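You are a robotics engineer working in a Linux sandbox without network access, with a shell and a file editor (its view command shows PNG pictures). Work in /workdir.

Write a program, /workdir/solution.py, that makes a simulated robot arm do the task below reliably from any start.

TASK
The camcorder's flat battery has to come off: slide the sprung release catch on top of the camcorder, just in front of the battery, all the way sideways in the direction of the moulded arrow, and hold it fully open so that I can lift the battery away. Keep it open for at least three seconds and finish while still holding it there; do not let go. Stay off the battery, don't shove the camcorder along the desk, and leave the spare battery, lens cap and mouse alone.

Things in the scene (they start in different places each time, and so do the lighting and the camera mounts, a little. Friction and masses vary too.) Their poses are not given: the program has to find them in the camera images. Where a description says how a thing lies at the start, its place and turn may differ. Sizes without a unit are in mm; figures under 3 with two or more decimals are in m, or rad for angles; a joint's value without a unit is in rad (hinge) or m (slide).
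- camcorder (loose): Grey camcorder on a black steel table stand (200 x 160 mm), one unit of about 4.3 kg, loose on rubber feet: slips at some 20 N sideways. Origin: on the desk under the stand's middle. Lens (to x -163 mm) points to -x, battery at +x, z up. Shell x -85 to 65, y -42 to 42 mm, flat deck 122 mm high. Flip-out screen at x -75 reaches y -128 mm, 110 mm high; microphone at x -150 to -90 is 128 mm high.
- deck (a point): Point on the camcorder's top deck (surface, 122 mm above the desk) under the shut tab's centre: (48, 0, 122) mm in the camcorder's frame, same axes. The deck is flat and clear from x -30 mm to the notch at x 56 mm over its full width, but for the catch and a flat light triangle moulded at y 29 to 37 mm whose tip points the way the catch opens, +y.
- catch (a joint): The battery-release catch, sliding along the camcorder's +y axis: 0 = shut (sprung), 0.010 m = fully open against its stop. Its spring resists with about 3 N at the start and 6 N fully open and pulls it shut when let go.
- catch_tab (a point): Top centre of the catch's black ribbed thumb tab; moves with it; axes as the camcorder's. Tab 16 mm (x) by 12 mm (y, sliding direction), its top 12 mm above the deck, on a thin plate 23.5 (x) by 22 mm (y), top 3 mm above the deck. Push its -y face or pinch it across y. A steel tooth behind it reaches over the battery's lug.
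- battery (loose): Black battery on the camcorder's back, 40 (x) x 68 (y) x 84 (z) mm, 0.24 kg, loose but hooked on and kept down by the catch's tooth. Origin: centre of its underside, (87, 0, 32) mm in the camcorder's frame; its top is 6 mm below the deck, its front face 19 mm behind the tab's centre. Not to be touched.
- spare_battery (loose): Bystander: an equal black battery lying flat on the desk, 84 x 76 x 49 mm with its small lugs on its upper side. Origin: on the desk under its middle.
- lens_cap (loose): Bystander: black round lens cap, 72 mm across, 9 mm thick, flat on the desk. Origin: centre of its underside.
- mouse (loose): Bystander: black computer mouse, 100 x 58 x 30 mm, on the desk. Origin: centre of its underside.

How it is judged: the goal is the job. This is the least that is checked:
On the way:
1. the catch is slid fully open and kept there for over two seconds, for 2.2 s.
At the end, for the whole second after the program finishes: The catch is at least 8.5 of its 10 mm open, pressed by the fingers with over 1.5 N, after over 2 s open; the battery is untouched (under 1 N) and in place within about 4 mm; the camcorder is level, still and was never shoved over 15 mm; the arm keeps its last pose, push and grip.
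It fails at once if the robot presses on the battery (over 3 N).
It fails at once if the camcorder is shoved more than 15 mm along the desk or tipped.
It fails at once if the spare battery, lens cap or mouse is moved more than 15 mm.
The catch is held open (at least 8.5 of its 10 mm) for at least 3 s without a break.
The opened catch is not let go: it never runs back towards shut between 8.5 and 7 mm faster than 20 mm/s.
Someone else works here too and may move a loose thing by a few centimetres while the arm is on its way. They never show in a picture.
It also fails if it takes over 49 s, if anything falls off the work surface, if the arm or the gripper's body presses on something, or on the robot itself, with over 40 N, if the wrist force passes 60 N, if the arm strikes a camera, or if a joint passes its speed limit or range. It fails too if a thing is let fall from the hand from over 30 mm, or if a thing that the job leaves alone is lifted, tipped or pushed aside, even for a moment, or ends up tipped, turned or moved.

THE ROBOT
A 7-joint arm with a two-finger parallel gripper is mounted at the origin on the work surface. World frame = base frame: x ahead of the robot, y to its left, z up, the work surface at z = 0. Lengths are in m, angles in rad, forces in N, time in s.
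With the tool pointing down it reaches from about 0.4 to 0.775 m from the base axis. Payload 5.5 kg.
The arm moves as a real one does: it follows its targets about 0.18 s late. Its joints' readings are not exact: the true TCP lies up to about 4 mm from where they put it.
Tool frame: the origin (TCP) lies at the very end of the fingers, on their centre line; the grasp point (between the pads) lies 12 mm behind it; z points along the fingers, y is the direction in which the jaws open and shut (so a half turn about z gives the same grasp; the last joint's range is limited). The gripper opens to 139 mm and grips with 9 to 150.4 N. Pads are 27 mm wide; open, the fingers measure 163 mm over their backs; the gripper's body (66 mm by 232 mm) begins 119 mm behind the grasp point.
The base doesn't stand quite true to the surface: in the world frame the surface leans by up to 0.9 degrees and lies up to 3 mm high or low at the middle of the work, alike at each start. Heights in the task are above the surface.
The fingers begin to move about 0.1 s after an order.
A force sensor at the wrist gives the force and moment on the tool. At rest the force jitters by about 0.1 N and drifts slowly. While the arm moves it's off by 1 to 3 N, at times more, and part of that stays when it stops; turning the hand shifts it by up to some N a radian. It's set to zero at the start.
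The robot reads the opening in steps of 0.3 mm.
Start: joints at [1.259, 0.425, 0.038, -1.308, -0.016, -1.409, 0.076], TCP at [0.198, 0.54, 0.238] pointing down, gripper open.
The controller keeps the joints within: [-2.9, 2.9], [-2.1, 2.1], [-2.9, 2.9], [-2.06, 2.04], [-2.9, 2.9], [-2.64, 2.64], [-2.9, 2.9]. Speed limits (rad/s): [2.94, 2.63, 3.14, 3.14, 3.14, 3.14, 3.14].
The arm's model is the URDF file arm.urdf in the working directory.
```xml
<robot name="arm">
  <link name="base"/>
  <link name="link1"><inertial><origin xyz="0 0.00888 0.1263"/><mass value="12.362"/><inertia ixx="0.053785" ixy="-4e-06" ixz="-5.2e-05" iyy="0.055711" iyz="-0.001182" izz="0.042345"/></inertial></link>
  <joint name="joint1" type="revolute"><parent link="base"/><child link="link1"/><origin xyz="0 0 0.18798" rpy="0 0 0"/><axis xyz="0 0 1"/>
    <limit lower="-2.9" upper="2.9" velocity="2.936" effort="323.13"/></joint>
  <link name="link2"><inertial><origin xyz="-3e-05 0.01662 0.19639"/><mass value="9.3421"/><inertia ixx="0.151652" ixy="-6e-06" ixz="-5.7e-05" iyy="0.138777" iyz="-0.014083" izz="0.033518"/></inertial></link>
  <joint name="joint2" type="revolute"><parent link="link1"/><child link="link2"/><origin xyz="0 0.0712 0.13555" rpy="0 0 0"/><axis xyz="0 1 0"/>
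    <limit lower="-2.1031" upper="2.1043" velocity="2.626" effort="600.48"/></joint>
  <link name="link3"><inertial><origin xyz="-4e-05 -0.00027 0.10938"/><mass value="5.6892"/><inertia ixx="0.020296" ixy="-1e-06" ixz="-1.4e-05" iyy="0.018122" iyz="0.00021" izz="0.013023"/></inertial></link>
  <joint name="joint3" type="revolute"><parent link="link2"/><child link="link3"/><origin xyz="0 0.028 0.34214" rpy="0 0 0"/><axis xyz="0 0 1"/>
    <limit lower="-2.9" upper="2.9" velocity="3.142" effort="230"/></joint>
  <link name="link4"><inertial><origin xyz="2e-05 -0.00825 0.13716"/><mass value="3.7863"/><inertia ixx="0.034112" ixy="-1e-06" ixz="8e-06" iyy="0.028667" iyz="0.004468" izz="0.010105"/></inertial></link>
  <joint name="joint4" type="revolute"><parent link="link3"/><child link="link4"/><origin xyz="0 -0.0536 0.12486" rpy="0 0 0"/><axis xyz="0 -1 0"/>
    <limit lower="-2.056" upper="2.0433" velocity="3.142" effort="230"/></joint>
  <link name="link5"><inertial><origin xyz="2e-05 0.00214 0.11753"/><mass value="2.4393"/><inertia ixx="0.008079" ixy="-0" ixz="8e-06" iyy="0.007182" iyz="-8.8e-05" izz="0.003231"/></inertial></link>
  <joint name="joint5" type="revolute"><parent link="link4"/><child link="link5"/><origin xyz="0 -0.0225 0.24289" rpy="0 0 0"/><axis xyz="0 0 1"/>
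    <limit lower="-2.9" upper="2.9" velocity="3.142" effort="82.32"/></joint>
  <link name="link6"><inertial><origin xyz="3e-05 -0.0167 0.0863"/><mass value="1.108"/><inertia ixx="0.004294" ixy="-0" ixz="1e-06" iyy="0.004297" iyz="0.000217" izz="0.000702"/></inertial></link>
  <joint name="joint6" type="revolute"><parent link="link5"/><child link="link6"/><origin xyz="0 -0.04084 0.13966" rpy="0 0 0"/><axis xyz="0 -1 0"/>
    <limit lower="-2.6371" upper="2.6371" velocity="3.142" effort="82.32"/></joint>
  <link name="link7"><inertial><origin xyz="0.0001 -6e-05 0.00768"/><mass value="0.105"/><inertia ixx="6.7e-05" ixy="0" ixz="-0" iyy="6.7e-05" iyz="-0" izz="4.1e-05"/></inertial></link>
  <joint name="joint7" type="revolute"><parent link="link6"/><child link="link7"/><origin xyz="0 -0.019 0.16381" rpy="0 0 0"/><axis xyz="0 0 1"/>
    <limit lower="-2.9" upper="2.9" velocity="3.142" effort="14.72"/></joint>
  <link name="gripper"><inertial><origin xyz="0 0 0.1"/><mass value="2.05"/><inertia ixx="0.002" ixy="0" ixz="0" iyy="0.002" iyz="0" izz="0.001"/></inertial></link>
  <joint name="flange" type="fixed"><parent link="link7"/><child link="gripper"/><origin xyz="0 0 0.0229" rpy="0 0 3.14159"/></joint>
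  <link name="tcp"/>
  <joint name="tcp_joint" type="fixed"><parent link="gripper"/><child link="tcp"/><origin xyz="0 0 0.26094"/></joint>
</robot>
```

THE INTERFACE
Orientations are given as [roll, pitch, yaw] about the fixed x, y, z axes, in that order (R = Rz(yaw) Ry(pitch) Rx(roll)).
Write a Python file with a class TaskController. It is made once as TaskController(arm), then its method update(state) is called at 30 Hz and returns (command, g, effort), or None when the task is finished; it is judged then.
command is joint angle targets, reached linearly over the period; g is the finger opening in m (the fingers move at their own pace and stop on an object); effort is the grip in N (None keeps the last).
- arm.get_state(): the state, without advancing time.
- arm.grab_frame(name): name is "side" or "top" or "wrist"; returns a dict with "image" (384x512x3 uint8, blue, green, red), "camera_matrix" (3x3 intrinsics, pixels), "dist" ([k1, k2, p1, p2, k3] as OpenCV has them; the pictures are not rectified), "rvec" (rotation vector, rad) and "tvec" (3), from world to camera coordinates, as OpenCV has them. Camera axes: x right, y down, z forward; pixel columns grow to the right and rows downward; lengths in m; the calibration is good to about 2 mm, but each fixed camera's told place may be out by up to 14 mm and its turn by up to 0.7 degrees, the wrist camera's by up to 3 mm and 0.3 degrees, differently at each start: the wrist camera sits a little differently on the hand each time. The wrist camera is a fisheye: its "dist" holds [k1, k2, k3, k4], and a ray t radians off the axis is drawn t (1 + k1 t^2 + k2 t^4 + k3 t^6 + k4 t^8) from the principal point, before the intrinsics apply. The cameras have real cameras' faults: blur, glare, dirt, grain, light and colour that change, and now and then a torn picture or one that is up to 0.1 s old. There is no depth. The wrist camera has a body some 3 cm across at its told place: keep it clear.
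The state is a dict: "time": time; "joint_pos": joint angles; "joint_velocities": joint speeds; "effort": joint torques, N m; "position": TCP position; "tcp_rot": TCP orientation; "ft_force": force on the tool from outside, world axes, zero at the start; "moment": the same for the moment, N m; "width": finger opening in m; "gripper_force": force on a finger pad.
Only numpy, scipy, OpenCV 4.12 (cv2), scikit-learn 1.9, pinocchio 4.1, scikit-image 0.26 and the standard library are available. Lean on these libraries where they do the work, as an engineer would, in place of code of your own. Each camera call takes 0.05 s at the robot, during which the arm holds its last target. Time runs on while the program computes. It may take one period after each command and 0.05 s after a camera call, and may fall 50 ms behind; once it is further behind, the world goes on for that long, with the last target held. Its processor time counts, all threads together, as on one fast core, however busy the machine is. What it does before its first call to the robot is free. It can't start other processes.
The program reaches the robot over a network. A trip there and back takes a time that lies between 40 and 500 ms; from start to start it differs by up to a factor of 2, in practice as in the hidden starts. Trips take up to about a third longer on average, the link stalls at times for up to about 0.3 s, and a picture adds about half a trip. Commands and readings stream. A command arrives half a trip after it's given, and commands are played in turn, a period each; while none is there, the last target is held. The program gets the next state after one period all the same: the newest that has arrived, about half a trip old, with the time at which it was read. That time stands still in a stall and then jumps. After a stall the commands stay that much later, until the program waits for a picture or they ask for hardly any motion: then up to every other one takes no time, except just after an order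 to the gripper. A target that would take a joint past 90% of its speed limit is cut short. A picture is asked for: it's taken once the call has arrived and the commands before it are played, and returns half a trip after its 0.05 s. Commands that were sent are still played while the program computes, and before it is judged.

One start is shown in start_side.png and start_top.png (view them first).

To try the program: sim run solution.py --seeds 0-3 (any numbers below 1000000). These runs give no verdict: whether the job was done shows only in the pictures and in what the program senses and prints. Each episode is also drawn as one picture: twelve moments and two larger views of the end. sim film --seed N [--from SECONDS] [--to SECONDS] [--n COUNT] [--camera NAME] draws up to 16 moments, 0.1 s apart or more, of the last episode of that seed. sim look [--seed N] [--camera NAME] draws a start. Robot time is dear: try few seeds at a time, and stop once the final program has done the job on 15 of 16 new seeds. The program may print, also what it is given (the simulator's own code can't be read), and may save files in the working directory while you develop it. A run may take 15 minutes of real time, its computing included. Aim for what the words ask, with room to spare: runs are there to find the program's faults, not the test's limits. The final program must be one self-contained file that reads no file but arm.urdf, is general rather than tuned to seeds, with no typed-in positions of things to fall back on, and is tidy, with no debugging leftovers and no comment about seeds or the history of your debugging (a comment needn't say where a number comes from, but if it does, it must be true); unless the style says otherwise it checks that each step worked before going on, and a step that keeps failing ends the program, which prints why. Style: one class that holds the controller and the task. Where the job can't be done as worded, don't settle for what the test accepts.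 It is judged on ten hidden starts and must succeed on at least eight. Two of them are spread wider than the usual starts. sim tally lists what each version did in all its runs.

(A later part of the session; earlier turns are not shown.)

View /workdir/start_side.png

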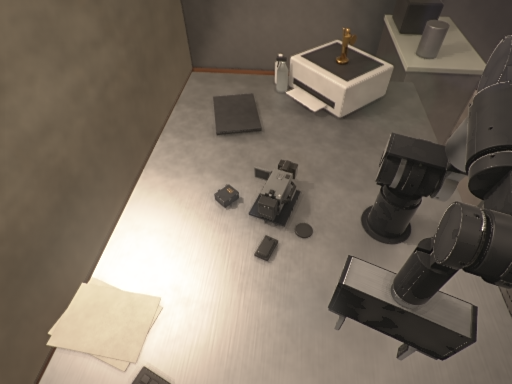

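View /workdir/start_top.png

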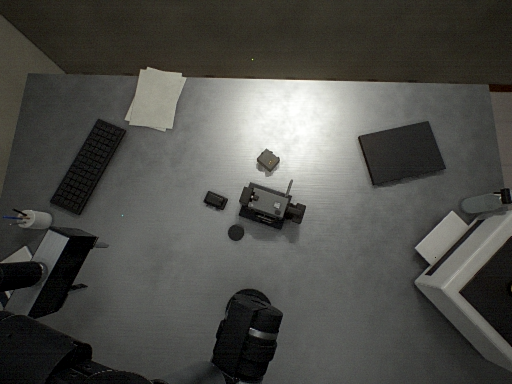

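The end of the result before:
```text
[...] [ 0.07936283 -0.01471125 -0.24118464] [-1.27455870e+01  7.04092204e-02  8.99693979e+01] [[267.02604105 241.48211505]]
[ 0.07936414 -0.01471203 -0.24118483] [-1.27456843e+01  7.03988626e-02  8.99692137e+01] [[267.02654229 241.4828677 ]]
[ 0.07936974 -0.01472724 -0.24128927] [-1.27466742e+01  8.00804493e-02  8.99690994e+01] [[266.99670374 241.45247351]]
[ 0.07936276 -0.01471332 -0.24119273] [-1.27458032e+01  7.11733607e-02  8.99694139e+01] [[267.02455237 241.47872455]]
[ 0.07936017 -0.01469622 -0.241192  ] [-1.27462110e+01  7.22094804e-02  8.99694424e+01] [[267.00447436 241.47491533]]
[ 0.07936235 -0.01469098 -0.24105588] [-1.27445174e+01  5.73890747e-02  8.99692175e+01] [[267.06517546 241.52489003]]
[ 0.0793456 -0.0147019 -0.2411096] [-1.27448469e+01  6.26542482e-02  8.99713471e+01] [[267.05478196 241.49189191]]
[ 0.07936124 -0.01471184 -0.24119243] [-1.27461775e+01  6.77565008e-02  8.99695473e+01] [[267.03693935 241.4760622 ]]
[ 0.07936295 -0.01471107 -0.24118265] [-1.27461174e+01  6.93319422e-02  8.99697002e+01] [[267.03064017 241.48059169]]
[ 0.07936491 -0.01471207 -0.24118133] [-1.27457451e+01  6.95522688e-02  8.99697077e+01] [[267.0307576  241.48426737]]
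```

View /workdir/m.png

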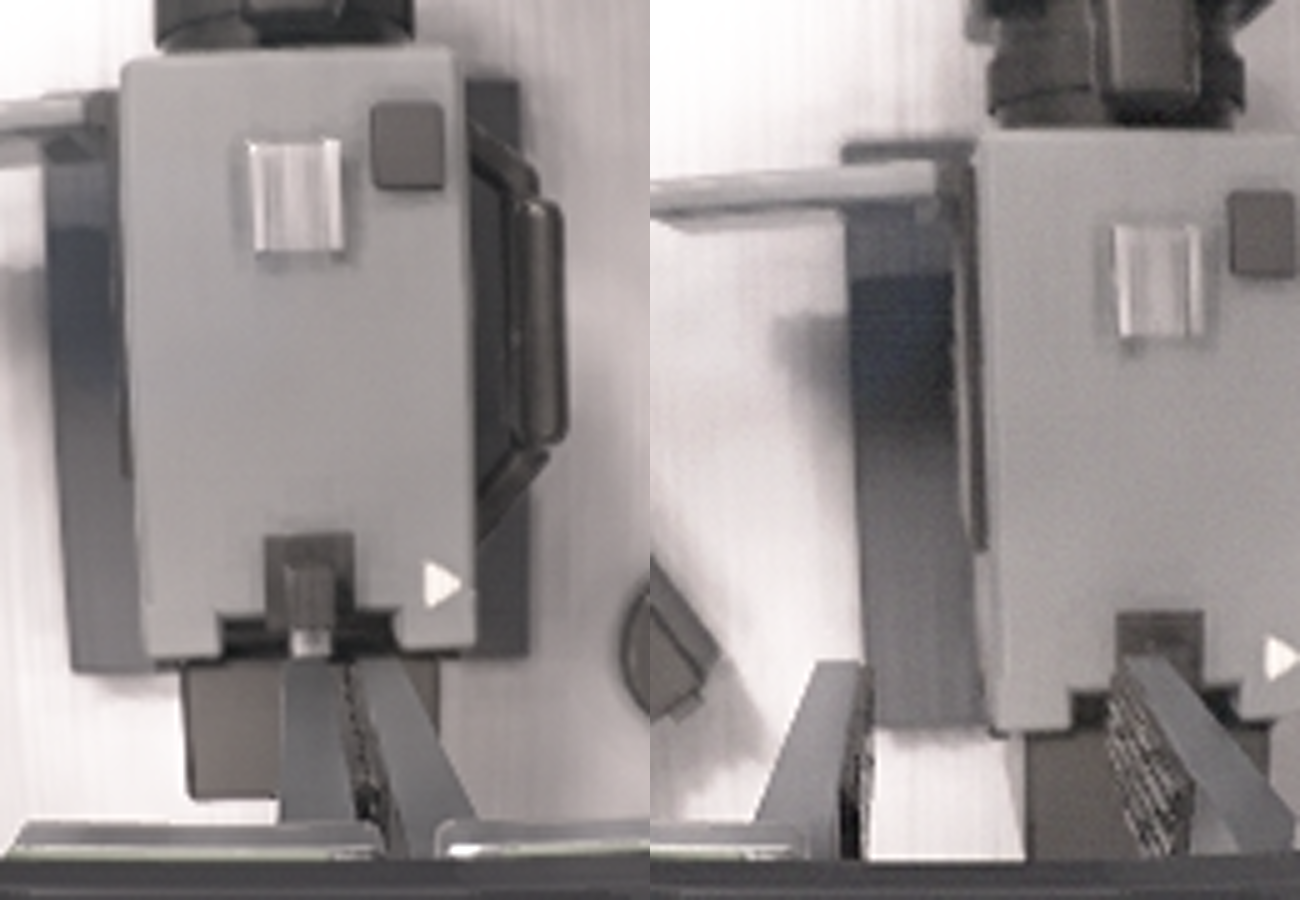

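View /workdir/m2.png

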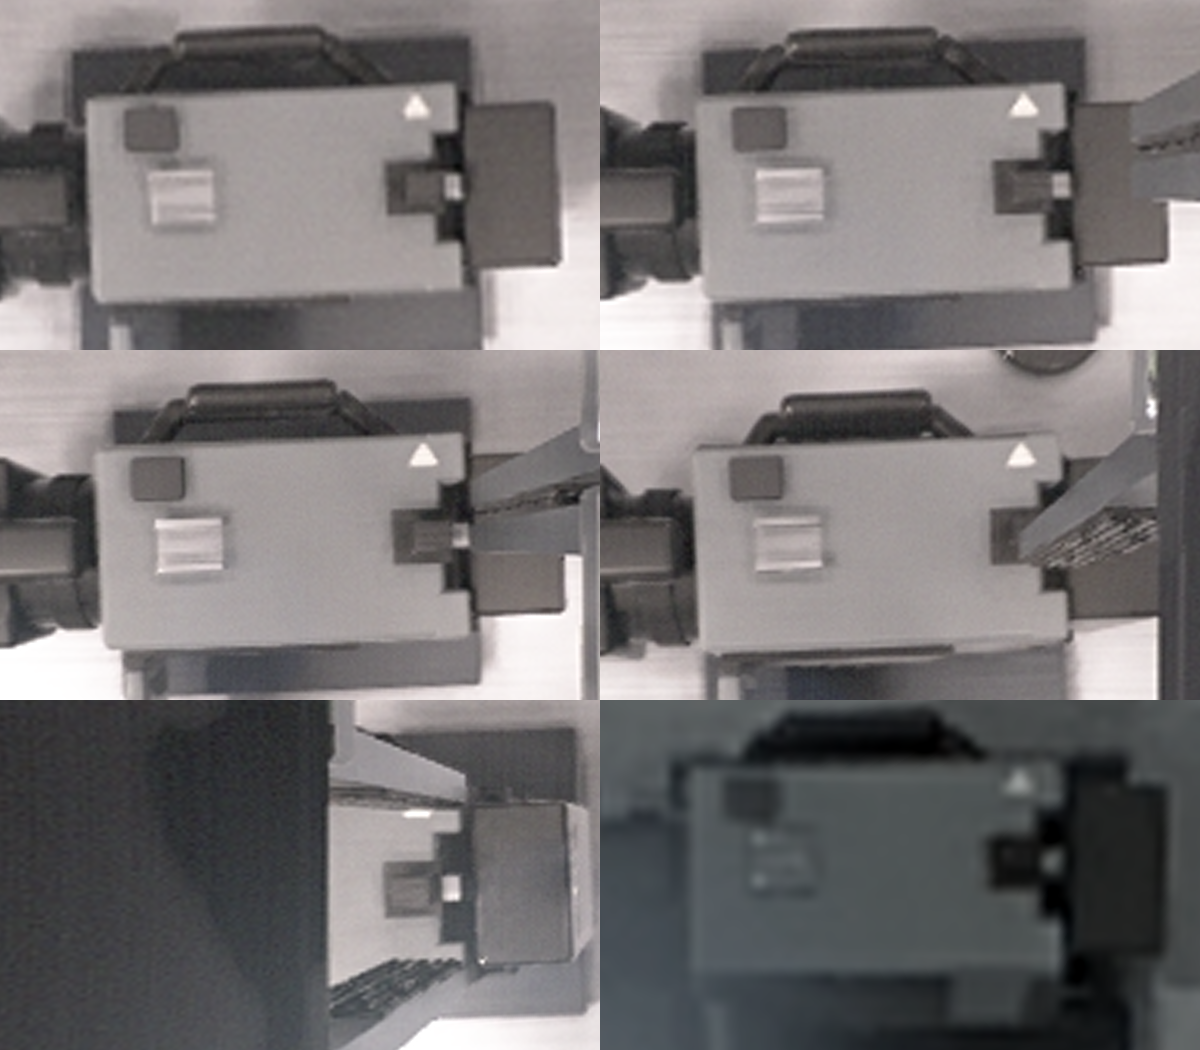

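```bash
cd /workdir; cat > dev/t1.py <<'E'
from dev.u import *
F=load('p1')['frames']
pose=(0.6262,-0.0272,-np.pi/2+0.024)
res=.00015
a=np.mean([rect(F[i],pose,(-.1,.11),(-.06,.06),res,.122) for i in range(5,11)],0).astype(np.uint8)
for x in range(-100,110,10):
    u=int((x/1000+.1)/res); cv2.line(a,(u,0),(u,800),(0,255,0),1) if x%10==0 else 0; cv2.putText(a,str(x),(u+2,12),0,.4,(0,255,255))
for y in range(-60,60,10):
    v=int((.06-y/1000)/res); cv2.line(a,(0,v),(1400,v),(0,255,0),1); cv2.putText(a,str(y),(2,v-2),0,.4,(0,255,255))
cv2.imwrite('m.png',a)
E
python -m dev.t1
```

View /workdir/m.png

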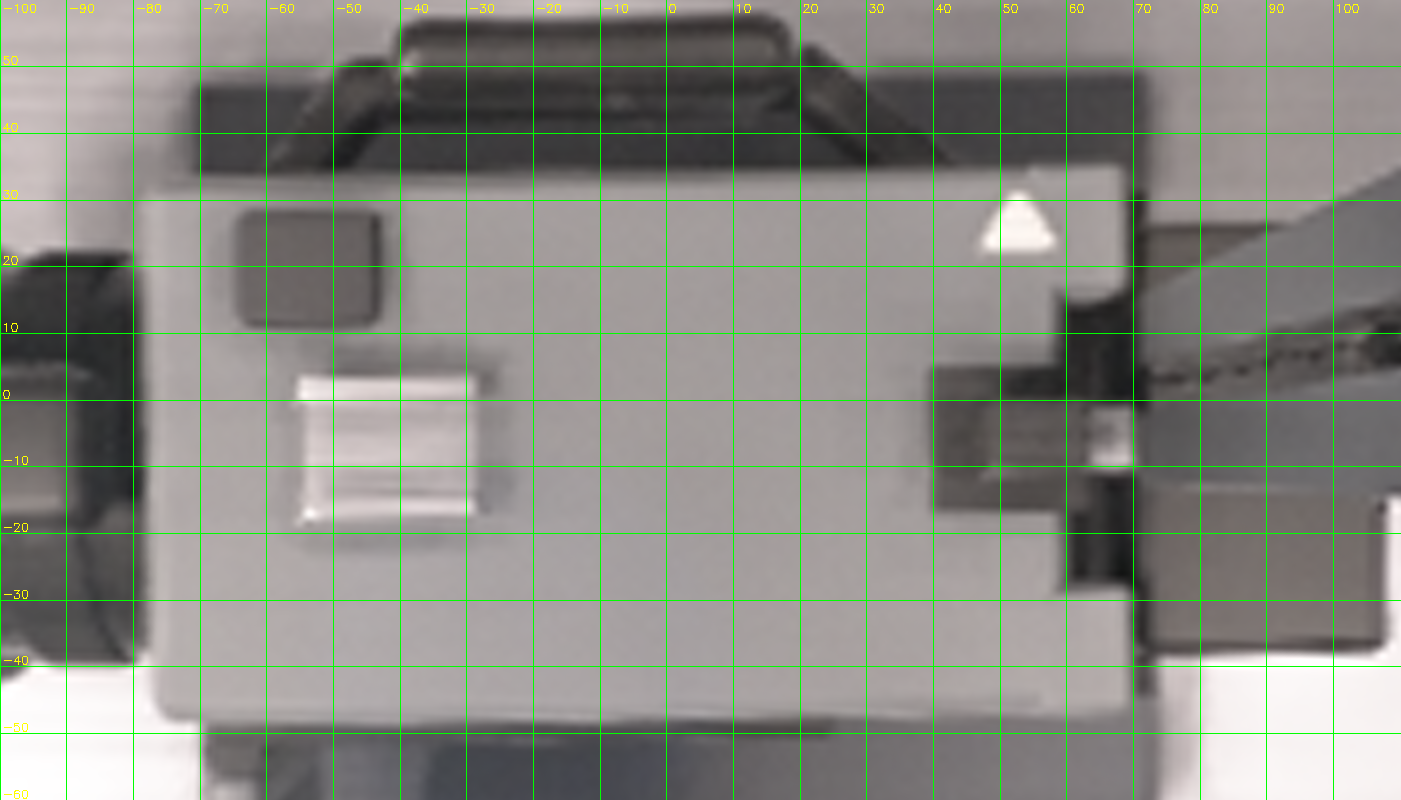

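```bash
cd /workdir; cat > solution.py <<'E'
"""Slide the camcorder's battery catch open and hold it against its stop.

The wrist camera finds the camcorder's deck, a light touch gives the deck's height, and one
finger pad pushes the tab's -y face until the stop is felt. A picture then confirms the travel.

A camcorder pose is [x, y, z, yaw]: the world place of the deck's point above the camcorder's
origin, and its heading. "Deck coordinates" have the camcorder's axes, with z = 0 on the deck.
"""
import os
from collections import deque

import cv2
import numpy as np
import pinocchio as pin
from scipy.optimize import least_squares
from scipy.ndimage import map_coordinates
from scipy.spatial.transform import Rotation

MM = 1e-3
PERIOD = 1 / 30

# The camcorder, in deck coordinates (mm).
DECK_HEIGHT = 122
TAB_X, TAB_FACE_Y, TRAVEL = 48, -6, 10
# Patches of the view from above, in painting order: corners and brightness.
PATCHES = [
    ([(-85, -42), (65, -42), (65, 42), (-85, 42)], 0.6),
    ([(56, -22), (66, -22), (66, 22), (56, 22)], 0.15),
    ([(36, -11), (59, -11), (59, 11), (36, 11)], 0.2),
    ([(-71, 19), (-49, 19), (-49, 37), (-71, 37)], 0.3),
    ([(-60, -11), (-34, -11), (-34, 11), (-60, 11)], 0.7),
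    ([(43, 29), (54, 29), (48.5, 37)], 0.9),
]
# Edges as (start, end, height), each with its brighter side on the left.
BODY_EDGES = [
    ((-75, -42), (60, -42), 0), ((60, 42), (-75, 42), 0), ((-85, 28), (-85, -28), 0),  # outline
    ((65, -38), (65, -25), 0), ((65, 25), (65, 38), 0),  # rear
    ((64, -22), (57, -22), 0), ((57, 22), (64, 22), 0),  # notch
    ((-68, 37), (-52, 37), 1), ((-52, 19), (-68, 19), 1),  # button
    ((-71, 22), (-71, 34), 1), ((-49, 34), (-49, 22), 1),
    ((44, 29), (53, 29), 0), ((53.5, 30.5), (49.5, 36.5), 0), ((47.5, 36.5), (43.5, 30.5), 0),  # arrow
]
PLATE_EDGES = [((36, -9), (36, 9), 1), ((38, 11), (53, 11), 2), ((53, -11), (38, -11), 2)]

# The approach (mm, N).
JAW_GAP, GRIP_FORCE = 44, 80
SURVEY_RADIUS, SURVEY_HEIGHT = 480, 330
SURVEY_BEARINGS = (0.0, 0.3, -0.3)
HOVER_HEIGHT, TOUCH_FROM, TOUCH_TO = 40, 10, -12
TOUCH_X, TOUCH_FORCE = 10, 3.0
PUSH_X, PUSH_HEIGHT, PUSH_GAP = TAB_X - 2, 6, 9


class StepFailed(Exception):
    """A step did not have the effect it should have had."""


class TaskController:
    def __init__(self, arm):
        self.arm = arm
        urdf = os.path.join(os.path.dirname(os.path.abspath(__file__)), "arm.urdf")
        self.model = pin.buildModelFromUrdf(urdf if os.path.exists(urdf) else "arm.urdf")
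        self.data = self.model.createData()
        self.tcp_frame = self.model.getFrameId("tcp")
        self.body_edges = self.sample_edges(BODY_EDGES)
        self.shut_edges = self.sample_edges(BODY_EDGES + PLATE_EDGES)
#VISION
    # ---- vision ----

    @staticmethod
    def to_world(pose, points):
        """Deck coordinates (mm) to world coordinates (m)."""
        turn = Rotation.from_euler("z", pose[3]).as_matrix()
        return pose[:3] + MM * np.asarray(points, float) @ turn.T

    @staticmethod
    def to_deck(pose, points):
        """World coordinates (m) to deck coordinates (mm)."""
        turn = Rotation.from_euler("z", pose[3]).as_matrix()
        return (points - pose[:3]) @ turn / MM

    @staticmethod
    def project(frame, points):
        pixels, _ = cv2.fisheye.projectPoints(
            np.ascontiguousarray(points).reshape(-1, 1, 3),
            *(np.asarray(frame[key], float) for key in ("rvec", "tvec", "camera_matrix", "dist")))
        return pixels.reshape(*points.shape[:-1], 2)

    @staticmethod
    def grey(frame):
        grey = cv2.cvtColor(frame["image"], cv2.COLOR_BGR2GRAY).astype(np.float32)
        return cv2.GaussianBlur(grey, (0, 0), 0.6)

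    @staticmethod
    def sample_edges(edges):
        """Points along the edges, their normals towards the bright side, and their edge's index."""
        points, normals, index = [], [], []
        for i, (start, end, height) in enumerate(edges):
            along = np.subtract(end, start)
            length = np.linalg.norm(along)
            count = int(np.clip(length / 2, 4, 16))
            points += [(*point, height) for point in np.linspace(start, end, count)]
            normals += [(-along[1] / length, along[0] / length, 0)] * count
            index += [i] * count
        return np.array(points), np.array(normals), np.array(index)

    def find_edges(self, frame, grey, pose, points, normals, reach):
        """How far along each normal (mm) the sharpest rise in brightness is, and if it is clear."""
        step = 0.25
        offsets = np.arange(-reach - 1, reach + 1 + step / 2, step)
        rays = points[:, None] + offsets[:, None] * normals[:, None]
        pixels = self.project(frame, self.to_world(pose, rays))
        profile = map_coordinates(grey, [pixels[..., 1], pixels[..., 0]], order=1, mode="nearest")
        rise = profile[:, 8:] - profile[:, :-8]
        best = rise.argmax(axis=1)
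        clear = (best > 0) & (best < rise.shape[1] - 1)
        clear &= rise.max(axis=1) > 0.04 * profile.mean(axis=1) + 1
        return offsets[4:-4][best], clear

    def fit_pose(self, frame, pose, edges, reaches):
        """Fit the edge model to a picture. Returns the pose and the share of edges that agree."""
        points, normals, index = edges
        grey = self.grey(frame)
        for reach in reaches:
            offsets, clear = self.find_edges(frame, grey, pose, points, normals, reach)
            if clear.sum() < 30:
                return pose, 0.0
            seen = self.to_world(pose, points + offsets[:, None] * normals)
            eye = -cv2.Rodrigues(frame["rvec"])[0].T @ np.ravel(frame["tvec"])

            def misfit(trial):
                origin, rays = self.to_deck(trial, eye), self.to_deck(trial, seen)
                scale = (points[:, 2] - origin[2]) / (rays[:, 2] - origin[2])
                return ((origin + scale[:, None] * (rays - origin) - points) * normals).sum(axis=1)

            def residuals(trial):
                return np.append(misfit(trial)[clear], (trial[2] / MM - DECK_HEIGHT) / 20)

            pose = least_squares(residuals, pose, loss="cauchy", f_scale=reach / 4,
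                                 x_scale=[MM, MM, MM, 0.01], max_nfev=8).x
        agrees = clear & (np.abs(misfit(pose)) < 1.2)
        return pose, np.mean(np.bincount(index, agrees) / np.bincount(index))

    def search(self, frame, centre, span, count=4):
        """The best few poses of the deck's template, at any heading, within span (m) of centre."""
        cell = 3
        corner = np.array([-96, -51])
        fine = np.full((103, 175), 0.2, np.float32)
        for patch, brightness in PATCHES:
            cv2.fillPoly(fine, [np.round(np.array(patch) - corner).astype(np.int32)], brightness)
        template = cv2.GaussianBlur(fine, (0, 0), 2)[::cell, ::cell].copy()

        half = int(span / MM / cell)
        axis = np.arange(-half, half + 1) * cell
        plane = np.array([*centre[:2], DECK_HEIGHT * MM, 0])
        grid = np.stack(np.broadcast_arrays(axis[None], axis[:, None], 0), axis=-1)
        pixels = self.project(frame, self.to_world(plane, grid)).astype(np.float32)
        view = np.sqrt(cv2.remap(self.grey(frame), pixels, None, cv2.INTER_LINEAR))

        found = []
        for degrees in range(0, 360, 6):
            turn = cv2.getRotationMatrix2D((half, half), degrees, 1)
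            turned = cv2.warpAffine(view, turn, view.shape)
            _, score, _, place = cv2.minMaxLoc(cv2.matchTemplate(turned, template, cv2.TM_CCOEFF_NORMED))
            plane[3] = np.radians(degrees)
            origin = self.to_world(plane, [*((np.array(place) - half) * cell - corner), 0])
            found.append((score, np.append(origin, plane[3])))
        found.sort(key=lambda item: -item[0])
        self.found = found
        poses = []
        for _, pose in found:
            if all(np.cos(pose[3] - other[3]) < 0.95 for other in poses):
                poses.append(pose)
        return poses[:count]

    def locate(self, frame, centre, span):
        fits = [self.fit_pose(frame, pose, self.shut_edges, (6, 4, 2.5))
                for pose in self.search(frame, centre, span)]
        self.fits = fits
        return max(fits, key=lambda fit: fit[1])
E
cat > dev/t2.py <<'E'
from dev.u import *
import solution as S,time
cv2.setNumThreads(1)
np.set_printoptions(precision=4,suppress=True,linewidth=150)
T=S.TaskController(None)
F=load('p1')['frames']
for i in (2,3,4,5,6,7,12,13):
    t=time.process_time();p,q=T.locate(F[i],np.array([.6,0]),.42)
    print(i,p,round(q,2),np.array([f[1] for f in T.fits]),T.found[0][0],time.process_time()-t)
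    pts,n,idx=T.shut_edges
    o,c=T.find_edges(F[i],T.grey(F[i]),p,pts,n,2.5)
    print('   ',np.array([np.median(o[idx==k]) for k in range(idx.max()+1)]).round(1))
E
python -m dev.t2
```

```text
2 [ 0.6195 -0.0298  0.1146  4.7517] 0.86 [0.8562 0.     0.     0.    ] 0.827044665813446 0.270642356
    [ 0.  -0.1 -0.2  0.   0.   0.5  0.5  0.   0.4 -1.2  1.9 -0.5 -1.4  0.1  0.2 -0.2 -0.2]
3 [ 0.6194 -0.0299  0.1149  4.752 ] 0.85 [0.8529 0.     0.     0.1663] 0.8267495036125183 0.25500497200000005
    [ 0.2  0.  -0.2  0.   0.   0.5  0.5  0.1  0.2 -1.5  2.  -0.5 -1.4  0.1  0.2 -0.2 -0.2]
4 [ 0.6196 -0.033   0.1154  4.7515] 0.95 [0.    0.    0.951 0.   ] 1.0 0.23465608299999996
    [ 0.2  0.2 -0.2  0.  -0.5  0.5  0.2 -0.2  0.2 -0.8  1.2  0.  -1.  -0.2  0.8  0.2  0. ]
5 [0.4881 0.3535 0.122  0.2094] 0.0 [0. 0. 0. 0.] 1.0 0.2275314380000002
    [-2.5 -2.5 -2.5 -2.5 -1.8 -2.5 -2.2 -2.5 -2.5 -2.5 -2.5 -1.8 -0.5 -2.5 -2.5 -2.5 -2.5]
6 [0.642 0.315 0.122 0.   ] 0.0 [0. 0. 0. 0.] 1.0 0.20135963400000012
    [-2.1 -2.5  2.1  1.6 -0.4 -2.5 -2.5  2.5  2.5 -2.5 -0.5 -2.5  1.   0.2  1.  -2.  -2.5]
7 [0.534 0.318 0.122 0.   ] 0.0 [0. 0. 0. 0.] 1.0 0.21059387800000007
    [-2.5 -2.5 -2.5 -2.  -1.2  2.   0.  -2.5 -2.5 -2.5 -2.5 -0.1  0.2 -1.8 -2.5 -1.2 -2.5]
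12 [ 0.6202 -0.032   0.1166  4.752 ] 0.8 [0.     0.     0.     0.8049] 1.0 0.23475397200000003
    [-0.4  0.8  0.  -0.2 -0.2  0.2  0.4  0.2 -0.1 -1.2  1.9  0.2 -1.9 -0.4  1.   1.   0. ]
13 [0.4944 0.3448 0.122  0.1047] 0.0 [0. 0. 0. 0.] 1.0 0.21671425599999994
    [-2.5 -2.5 -2.5  0.4  2.5  1.5 -2.5 -2.5 -2.5 -2.5 -2.5 -2.5  1.  -1.2 -0.5 -2.5  0.8]
```

```bash
cd /workdir; python - <<'E'
s=open('solution.py').read()
s=s.replace("""            _, score, _, place = cv2.minMaxLoc(cv2.matchTemplate(turned, template, cv2.TM_CCOEFF_NORMED))
""","""            _, score, _, place = cv2.minMaxLoc(cv2.matchTemplate(turned + dither, template, cv2.TM_CCOEFF_NORMED))
""").replace("""        found = []
""","""        # Dither keeps the normalised correlation defined where the picture is burnt out.
        dither = np.random.default_rng(0).normal(0, 0.3, view.shape).astype(np.float32)

        found = []
""")
s=s.replace("((-71, 22), (-71, 34), 1), ((-49, 34), (-49, 22), 1)","((-70, 22), (-70, 34), 1), ((-47.5, 34), (-47.5, 22), 1)").replace("((53.5, 30.5), (49.5, 36.5), 0)","((54.5, 30.5), (50.5, 36.5), 0)")
open('solution.py','w').write(s)
E
python -m dev.t2 | grep -v '^ '
(cat solution.py; echo "V=TaskController"; cat dev/base.py; cat <<'E'
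np.set_printoptions(precision=4,suppress=True,linewidth=150)
class TaskController(Base):
    name='p2'
    def run(s):
        v=V(None); s.g=0.044; s.eff=80
        yield from s.movej(np.array([0.48,0,0.33]),0,2.5); yield from s.wait(0.5)
        p,q=v.locate(s.snap('wrist'),np.array([.6,0]),.42); print(p,q)
        if q<.6: return
        yaw=lambda p:(p[3])%(2*np.pi)-np.pi
        p[2]=.122
        yield from s.movej(v.to_world(p,[60,0,45]),yaw(p),2.5); yield from s.wait(0.5)
        p,q=v.locate(s.snap('wrist'),p,.18); print(p,q)
        if q<.6: return
        p[2]=.122
        yield from s.move(v.to_world(p,[10,0,8]),yaw(p),1.2); yield from s.wait(0.6)
        s.snap('wrist')
        f0=s.st['ft_force'].copy()
        while (s.st['ft_force']-f0)[2]<4 and s.p[2]>.105:
            yield from s.move(s.p+[0,0,-.002*DT],s.yaw,DT*1.01)
        print('touch',s.st['time'],s.st['position'],s.p); p[2]=s.st['position'][2]
        yield from s.wait(.6)
        yield from s.move(v.to_world(p,[10,7,6]),yaw(p),.6)
        yield from s.move(v.to_world(p,[46,7,6]),yaw(p),1); yield from s.wait(0.6)
        s.snap('wrist','ready');f0=s.st['ft_force'].copy()
        u=v.to_world(p,[0,1000,0])-p[:3]; n=0
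        while (s.st['ft_force']-f0)@u>-10 and n<400:
            n+=1
            yield from s.move(s.p+u*.002*DT,s.yaw,DT*1.01)
        yield from s.wait(1); s.snap('wrist','held'); s.snap('side');s.snap('top'); yield from s.wait(3); s.snap('wrist','held')
        s.frames[0]['u']=u; s.frames[0]['pose']=p
E
) > dev/p2.py; sim run dev/p2.py --seeds 1
```

```text
2 [ 0.6195 -0.0298  0.1146  4.752 ] 0.96 [0.9641 0.1663 0.1956 0.1444] 0.8142446875572205 0.29985492400000013
3 [ 0.6194 -0.0298  0.1149  4.752 ] 0.98 [0.9804 0.1663 0.     0.    ] 0.8141710758209229 0.256013472
4 [ 0.6196 -0.0328  0.1157  4.7521] 0.99 [0.9902 0.     0.1497 0.1679] 0.7462738156318665 0.25081424500000016
5 [ 0.6196 -0.0325  0.1168  4.7532] 0.99 [0.9935 0.     0.     0.1942] 0.6373947858810425 0.20703963400000003
6 [ 0.6195 -0.0325  0.1169  4.7537] 0.99 [0.9935 0.     0.     0.1495] 0.6373082995414734 0.2443161570000001
7 [ 0.6196 -0.0325  0.1167  4.7536] 0.98 [0.9788 0.     0.     0.1879] 0.6367712616920471 0.2592205650000001
12 [ 0.6202 -0.032   0.1167  4.7526] 0.94 [0.9356 0.     0.2066 0.    ] 0.6116825342178345 0.2583729319999999
13 [ 0.6202 -0.032   0.1168  4.7531] 0.94 [0.944  0.     0.1835 0.    ] 0.6100785732269287 0.229560663
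seed 1: ran (34.05 s, 0.34 s of it while the program computed)
  peaks (forces smoothed over 0.04 s; joint_speed as a share of its limit): {'wrist_N': 13.38, 'joint_speed': 0.36}
  printed:
    [0.5959 0.1966 0.1152 4.8877] 0.7901493930905696
    [0.597  0.1892 0.1168 4.8852] 0.8578431372549019
    touch 13.575 [0.5987 0.1795 0.1204] [0.5987 0.1794 0.1198]
seed 1 drawn, picture: /workdir/pics/film_3_1.png
1 run
```

```bash
cd /workdir; cat > dev/t3.py <<'E'
from dev.u import *
np.set_printoptions(precision=2,suppress=True,linewidth=170)
d=load('p2');L=d['log'];F=d['frames'];u=F[0]['u'];p=F[0]['pose']
A=np.array([[u[1],-u[0],0],u,[0,0,1]])
for i,s in enumerate(L):
    t=s['time']
    if t>8 and (i%6==0 or 13.1<t<14): print(f"{t:.2f}",A@(s['cmd']-p[:3])*1e3,A@(s['position']-p[:3])*1e3,A@s['ft_force'],round(s['gripper_force'],2),round(s['width']*1e3,1))
im=[cv2.resize(F[i]['image'][90:280,190:340],None,fx=3,fy=3,interpolation=cv2.INTER_CUBIC) for i in (1,3,4)]
cv2.imwrite('m.png',np.hstack(im))
E
python -m dev.t3
```

View /workdir/m.png

View /workdir/pics/film_3_1.png

```text
8.16 [10.   -0.    9.64] [10.27  0.13  9.88] [-1.81  2.24 -0.03] 0.0 44.1
8.36 [10.   -0.    9.64] [10.12  0.09  9.8 ] [-1.69  2.12  0.09] 0.0 44.1
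8.68 [10.   -0.    9.24] [10.02 -0.04  9.57] [-1.8   2.06  0.04] 0.0 44.1
8.88 [10.   -0.    8.84] [9.99 0.02 9.28] [-1.78  2.    0.27] 0.0 44.1
9.07 [10.   -0.    8.44] [ 9.99 -0.02  8.78] [-1.77  1.94  0.04] 0.0 44.1
9.28 [10.   -0.    8.04] [ 9.98 -0.    8.44] [-1.9   2.03  0.09] 0.0 44.1
9.47 [10.   -0.    7.64] [ 9.97 -0.    8.05] [-1.81  2.04  0.15] 0.0 44.1
9.68 [10.   -0.    7.24] [ 9.96 -0.01  7.64] [-1.91  2.2   0.1 ] 0.0 44.1
9.88 [10.   -0.    6.84] [ 9.95 -0.    7.25] [-1.92  2.06  0.26] 0.0 44.1
10.07 [10.   -0.    6.44] [ 9.94 -0.01  6.85] [-1.8   2.09  0.1 ] 0.0 44.1
10.27 [10.   -0.    6.04] [ 9.93 -0.01  6.46] [-1.77  2.2   0.04] 0.0 44.1
10.47 [10.   -0.    5.64] [9.97 0.   6.07] [-1.73  2.11  0.19] 0.0 44.1
10.68 [10.   -0.    5.24] [9.99 0.   5.65] [-1.83  2.04  0.08] 0.0 44.1
10.88 [10.   -0.    4.84] [9.97 0.   5.25] [-1.93  2.12  0.13] 0.0 44.1
11.07 [10.   -0.    4.44] [ 9.97 -0.    4.85] [-1.85  2.11  0.21] 0.0 44.1
11.28 [10.   -0.    4.04] [ 9.96 -0.    4.45] [-1.96  2.13  0.07] 0.0 44.1
11.47 [10.   -0.    3.64] [ 9.95 -0.    4.05] [-1.71  2.13  0.03] 0.0 44.1
11.68 [10.   -0.    3.24] [ 9.94 -0.01  3.65] [-1.64  2.16  0.03] 0.0 44.1
11.88 [10.   -0.    2.84] [ 9.93 -0.01  3.25] [-1.79  2.06  0.11] 0.0 44.1
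12.07 [10.   -0.    2.44] [ 9.92 -0.01  2.85] [-1.78  2.17 -0.12] 0.0 44.1
12.28 [10.   -0.    2.04] [9.98 0.   2.45] [-1.75  2.14  0.05] 0.0 44.1
12.47 [10.   -0.    1.64] [9.98 0.   2.05] [-1.78  2.01  0.17] 0.0 44.1
12.68 [10.   -0.    1.24] [9.96 0.   1.65] [-1.93  2.16  0.38] 0.0 44.1
12.88 [10.   -0.    0.84] [ 9.96 -0.    1.25] [-1.95  2.14  0.18] 0.0 44.1
13.07 [10.   -0.    0.44] [ 9.95 -0.    0.85] [-2.06  2.05  0.24] 0.0 44.1
13.11 [10.   -0.    0.37] [ 9.95 -0.    0.78] [-2.02  2.06  0.27] 0.0 44.1
13.14 [10.  -0.   0.3] [ 9.94 -0.    0.72] [-1.96  2.09  0.4 ] 0.0 44.1
13.18 [10.   -0.    0.24] [ 9.94 -0.    0.65] [-1.94  2.06  0.18] 0.0 44.1
13.21 [10.   -0.    0.17] [ 9.94 -0.    0.58] [-1.85  2.04  0.37] 0.0 44.1
13.24 [10.  -0.   0.1] [ 9.94 -0.01  0.52] [-1.79  2.12  0.2 ] 0.0 44.1
13.28 [10.   -0.    0.04] [ 9.94 -0.01  0.45] [-1.9   2.05  0.18] 0.0 44.1
13.31 [10.   -0.   -0.03] [ 9.94 -0.01  0.38] [-1.9   2.21  0.21] 0.0 44.1
13.34 [10.  -0.  -0.1] [ 9.93 -0.01  0.32] [-1.94  2.19  0.16] 0.0 44.1
13.38 [10.   -0.   -0.16] [ 9.93 -0.    0.25] [-2.01  2.12  0.22] 0.0 44.1
13.41 [10.   -0.   -0.23] [ 9.93 -0.01  0.18] [-1.76  2.02  0.07] 0.0 44.1
13.44 [10.  -0.  -0.3] [ 9.93 -0.01  0.12] [-1.74  1.94  0.1 ] 0.0 44.1
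13.47 [10.   -0.   -0.36] [ 9.93 -0.01  0.05] [-1.84  1.93  0.27] 0.0 44.1
13.51 [10.   -0.   -0.43] [ 9.93 -0.01  0.01] [-2.03  1.71  3.13] 1.38 44.1
13.54 [10.  -0.  -0.5] [ 9.93 -0.01 -0.  ] [-2.01  1.58  4.02] 1.91 44.1
13.57 [10.   -0.   -0.56] [9.93 0.   0.  ] [-1.97  1.11  4.3 ] 2.03 44.1
13.61 [10.   -0.   -0.56] [ 9.93  0.   -0.01] [-1.95  1.09  5.79] 2.79 44.1
13.64 [10.   -0.   -0.56] [ 9.93  0.   -0.02] [-2.07  0.64  7.61] 3.73 44.1
13.68 [10.   -0.   -0.56] [ 9.93  0.   -0.02] [-2.06  0.32  8.68] 4.2 44.1
13.71 [10.   -0.   -0.56] [ 9.93  0.   -0.02] [-2.08  0.15  9.28] 4.57 44.1
13.74 [10.   -0.   -0.56] [ 9.93  0.   -0.02] [-2.03  0.11  9.95] 4.86 44.1
13.78 [10.   -0.   -0.56] [ 9.94  0.   -0.03] [-2.23 -0.06 10.25] 5.05 44.1
13.81 [10.   -0.   -0.56] [ 9.93  0.01 -0.03] [-2.15 -0.17 10.49] 5.18 44.1
13.83 [10.   -0.   -0.56] [ 9.93  0.   -0.03] [-2.06 -0.16 10.72] 5.26 44.1
13.88 [10.   -0.   -0.56] [ 9.93  0.01 -0.03] [-2.08 -0.22 10.97] 5.35 44.1
13.91 [10.   -0.   -0.56] [ 9.93  0.   -0.03] [-2.1  -0.23 11.02] 5.4 44.1
13.94 [10.   -0.   -0.56] [ 9.93  0.01 -0.03] [-2.15 -0.28 11.  ] 5.44 44.1
13.97 [10.   -0.   -0.56] [ 9.93  0.   -0.03] [-2.02 -0.17 11.14] 5.45 44.1
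14.07 [10.   -0.   -0.56] [ 9.93  0.   -0.03] [-2.29 -0.3  11.21] 5.48 44.1
14.28 [10.    0.25 -0.33] [ 9.93  0.01 -0.03] [-2.25 -0.34 11.1 ] 5.49 44.1
14.47 [10.    3.5   2.72] [ 9.93  0.04 -0.01] [-1.67 -2.53  6.63] 3.28 44.1
14.67 [10.    6.75  5.77] [9.43 3.24 2.13] [-1.81  2.2   0.07] 0.0 44.1
14.88 [10.31  7.    6.  ] [9.65 6.41 4.95] [-1.77  2.33  0.28] 0.0 44.1
15.07 [15.87  7.    6.  ] [10.46  6.87  5.68] [-2.15  2.14  0.08] 0.0 44.1
15.28 [28.  7.  6.] [15.96  7.23  5.55] [-2.83  2.17 -0.19] 0.0 44.1
15.47 [40.13  7.    6.  ] [27.43  6.42  5.43] [-1.72  1.79 -0.13] 0.0 44.1
15.68 [45.69  7.    6.  ] [39.72  6.93  6.1 ] [-1.53  1.8  -0.17] 0.0 44.1
15.88 [46.  7.  6.] [44.7   6.96  5.99] [-1.59  1.91 -0.15] 0.0 44.1
16.07 [46.  7.  6.] [45.77  6.98  5.97] [-1.89  1.94  0.04] 0.0 44.1
16.27 [46.  7.  6.] [45.84  7.    6.  ] [-1.93  1.99 -0.06] 0.0 44.1
16.61 [46.   7.2  6. ] [46.04  7.01  6.01] [-1.9   1.91  0.  ] 0.0 44.1
16.81 [46.   7.6  6. ] [46.09  7.02  6.01] [-2.03  1.91  0.07] 0.0 44.1
17.00 [46.  8.  6.] [46.06  7.61  6.38] [-1.93  1.95  0.24] 0.0 44.1
17.21 [46.   8.4  6. ] [45.97  8.62  6.75] [-2.14  1.94  0.06] 0.0 44.1
17.41 [46.   8.8  6. ] [45.95  8.54  6.09] [-1.88  1.94 -0.19] 0.0 44.1
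17.61 [46.   9.2  6. ] [45.95  8.85  6.02] [-2.    1.89  0.09] 0.0 44.1
17.81 [46.   9.6  6. ] [45.94  9.21  6.01] [-1.96  2.07  0.06] 0.0 44.1
18.01 [46. 10.  6.] [45.94  9.59  5.99] [-2.02  2.04  0.  ] 0.0 44.1
18.21 [46.  10.4  6. ] [45.93  9.98  5.99] [-1.99  2.04 -0.05] 0.0 44.1
18.41 [46.  10.8  6. ] [45.92 10.38  5.99] [-1.72  2.1   0.12] 0.0 44.1
18.61 [46.  11.2  6. ] [45.91 10.77  5.99] [-1.96  2.06  0.06] 0.0 44.1
18.81 [46.  11.6  6. ] [45.9  11.17  5.99] [-1.8   2.1  -0.05] 0.0 44.1
19.01 [46. 12.  6.] [46.01 11.56  6.  ] [-1.67  2.    0.03] 0.0 44.1
19.21 [46.  12.4  6. ] [46.   11.96  6.  ] [-1.74  1.99  0.01] 0.0 44.1
19.41 [46.  12.8  6. ] [45.98 12.36  6.  ] [-1.74  2.15  0.04] 0.0 44.1
19.61 [46.  13.2  6. ] [45.98 12.76  6.  ] [-1.71  1.97  0.01] 0.0 44.1
19.81 [46.  13.6  6. ] [46.04 13.17  6.  ] [-1.49  2.06  0.08] 0.0 44.1
20.01 [46. 14.  6.] [46.07 13.58  6.01] [-1.81  1.98 -0.06] 0.0 44.1
20.21 [46.  14.4  6. ] [46.09 13.98  6.01] [-1.86  1.97  0.05] 0.0 44.1
20.41 [46.  14.8  6. ] [46.09 14.38  6.01] [-1.83  2.01 -0.12] 0.0 44.1
20.61 [46.  15.2  6. ] [46.09 14.78  6.01] [-1.68  1.91 -0.08] 0.0 44.1
20.81 [46.  15.6  6. ] [46.09 15.18  6.01] [-1.64  1.92  0.13] 0.0 44.1
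21.01 [46. 16.  6.] [46.09 15.58  6.01] [-1.84  1.99  0.04] 0.0 44.1
21.21 [46.  16.4  6. ] [46.09 15.98  6.01] [-1.75  2.    0.05] 0.0 44.1
21.40 [46.  16.8  6. ] [46.09 16.37  6.01] [-1.81  2.    0.01] 0.0 44.1
21.61 [46.  17.2  6. ] [46.09 16.78  6.01] [-1.76  1.9   0.25] 0.0 44.1
21.81 [46.  17.6  6. ] [46.09 17.18  6.01] [-1.74  2.05  0.26] 0.0 44.1
22.01 [46. 18.  6.] [46.09 17.58  6.01] [-1.85  2.09 -0.07] 0.0 44.1
22.21 [46.  18.4  6. ] [46.09 17.98  6.01] [-1.86  2.11  0.01] 0.0 44.1
22.41 [46.  18.8  6. ] [46.1  18.2   5.98] [-1.92  0.91  0.66] 0.54 44.1
22.61 [46.  19.2  6. ] [46.09 18.33  5.96] [-1.36 -0.97  2.06] 1.51 44.1
22.81 [46.  19.6  6. ] [46.1  18.94  5.97] [-1.56 -1.02  1.9 ] 1.6 44.1
23.01 [46. 20.  6.] [46.1  19.45  5.97] [-1.35 -1.19  1.94] 1.67 44.1
23.20 [46.  20.4  6. ] [46.09 19.88  5.98] [-1.29 -1.33  1.79] 1.73 44.1
23.41 [46.  20.8  6. ] [46.09 20.31  5.98] [-0.95 -1.63  1.74] 1.8 44.1
23.61 [46.  21.2  6. ] [46.08 20.72  5.98] [-0.78 -1.69  1.6 ] 1.86 44.1
23.81 [46.  21.6  6. ] [46.09 21.13  5.99] [-0.72 -1.76  1.46] 1.92 44.1
24.01 [46. 22.  6.] [46.07 21.53  5.99] [-0.53 -1.9   1.62] 1.98 44.1
24.21 [46.  22.4  6. ] [46.06 21.94  5.99] [-0.02 -2.13  1.54] 2.04 44.1
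24.41 [46.  22.8  6. ] [46.09 22.36  5.99] [-0.52 -2.18  1.36] 2.1 44.1
24.61 [46.  23.2  6. ] [46.08 22.75  5.99] [-0.23 -2.17  1.44] 2.16 44.1
24.81 [46.  23.6  6. ] [46.08 23.15  5.99] [-0.06 -2.21  1.41] 2.22 44.1
25.01 [46. 24.  6.] [46.07 23.55  5.99] [ 0.36 -2.33  1.42] 2.28 44.1
25.21 [46.  24.4  6. ] [46.07 23.92  5.99] [ 0.37 -2.6   1.62] 2.33 44.1
25.41 [46.  24.8  6. ] [46.08 24.3   5.99] [ 0.4  -2.68  1.56] 2.39 44.1
25.61 [46.  25.2  6. ] [46.08 24.67  5.98] [ 0.4  -2.77  1.65] 2.44 44.1
25.81 [46.  25.6  6. ] [46.08 25.04  5.98] [ 0.41 -2.97  1.78] 2.5 44.1
26.01 [46. 26.  6.] [46.08 25.41  5.98] [ 0.54 -3.    1.8 ] 2.55 44.1
26.21 [46.  26.4  6. ] [46.08 25.78  5.97] [ 0.68 -2.95  1.83] 2.61 44.1
26.41 [46.  26.8  6. ] [46.09 26.15  5.97] [ 0.86 -3.34  1.92] 2.66 44.1
26.61 [46.  27.2  6. ] [46.09 26.52  5.97] [ 0.89 -3.45  1.84] 2.72 44.1
26.81 [46.  27.6  6. ] [46.1  26.89  5.96] [ 1.11 -3.48  2.3 ] 2.77 44.1
27.00 [46. 28.  6.] [46.1  27.25  5.96] [ 1.16 -3.53  2.34] 2.83 44.1
27.21 [46.  28.4  6. ] [46.1  27.63  5.96] [ 1.3  -3.73  2.22] 2.88 44.1
27.41 [46.  28.8  6. ] [46.1  28.    5.95] [ 1.15 -3.88  2.48] 2.94 44.1
27.61 [46.  29.2  6. ] [46.1  28.37  5.95] [ 1.31 -3.89  2.51] 2.99 44.1
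27.81 [46.  29.6  6. ] [46.12 28.56  5.92] [ 1.05 -5.17  3.12] 3.55 44.1
28.01 [46. 30.  6.] [46.13 28.64  5.89] [ 1.21 -6.35  3.99] 4.21 44.1
28.21 [46.  30.4  6. ] [46.13 28.71  5.86] [ 1.26 -7.58  4.9 ] 4.87 44.1
28.41 [46.   30.53  6.  ] [46.14 28.79  5.83] [ 1.54 -8.84  5.71] 5.51 44.1
28.61 [46.   30.53  6.  ] [46.14 28.82  5.82] [ 1.67 -9.29  6.18] 5.7 44.1
28.81 [46.   30.53  6.  ] [46.14 28.82  5.82] [ 1.67 -9.31  6.  ] 5.7 44.1
29.01 [46.   30.53  6.  ] [46.14 28.82  5.82] [ 1.47 -9.31  6.03] 5.7 44.1
29.21 [46.   30.53  6.  ] [46.14 28.82  5.82] [ 1.55 -9.26  5.99] 5.7 44.1
29.75 [46.   30.53  6.  ] [46.14 28.81  5.82] [ 1.55 -9.24  6.02] 5.7 44.1
29.94 [46.   30.53  6.  ] [46.14 28.81  5.82] [ 1.52 -9.31  6.  ] 5.7 44.1
30.15 [46.   30.53  6.  ] [46.14 28.82  5.82] [ 1.53 -9.38  6.08] 5.7 44.1
30.35 [46.   30.53  6.  ] [46.14 28.82  5.82] [ 1.57 -9.27  5.99] 5.7 44.1
30.55 [46.   30.53  6.  ] [46.14 28.81  5.82] [ 1.47 -9.29  6.05] 5.7 44.1
30.75 [46.   30.53  6.  ] [46.14 28.82  5.82] [ 1.51 -9.37  5.97] 5.7 44.1
30.95 [46.   30.53  6.  ] [46.14 28.82  5.82] [ 1.5  -9.32  5.92] 5.7 44.1
31.15 [46.   30.53  6.  ] [46.14 28.82  5.82] [ 1.41 -9.3   5.93] 5.7 44.1
31.35 [46.   30.53  6.  ] [46.14 28.82  5.82] [ 1.49 -9.29  6.05] 5.7 44.1
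31.55 [46.   30.53  6.  ] [46.14 28.82  5.82] [ 1.56 -9.28  6.04] 5.7 44.1
31.75 [46.   30.53  6.  ] [46.14 28.82  5.82] [ 1.58 -9.31  5.93] 5.7 44.1
31.95 [46.   30.53  6.  ] [46.14 28.82  5.82] [ 1.55 -9.38  5.99] 5.7 44.1
32.15 [46.   30.53  6.  ] [46.14 28.81  5.82] [ 1.54 -9.38  6.01] 5.7 44.1
32.35 [46.   30.53  6.  ] [46.14 28.82  5.82] [ 1.53 -9.33  6.02] 5.7 44.1
32.55 [46.   30.53  6.  ] [46.14 28.81  5.82] [ 1.53 -9.43  6.02] 5.7 44.1
```

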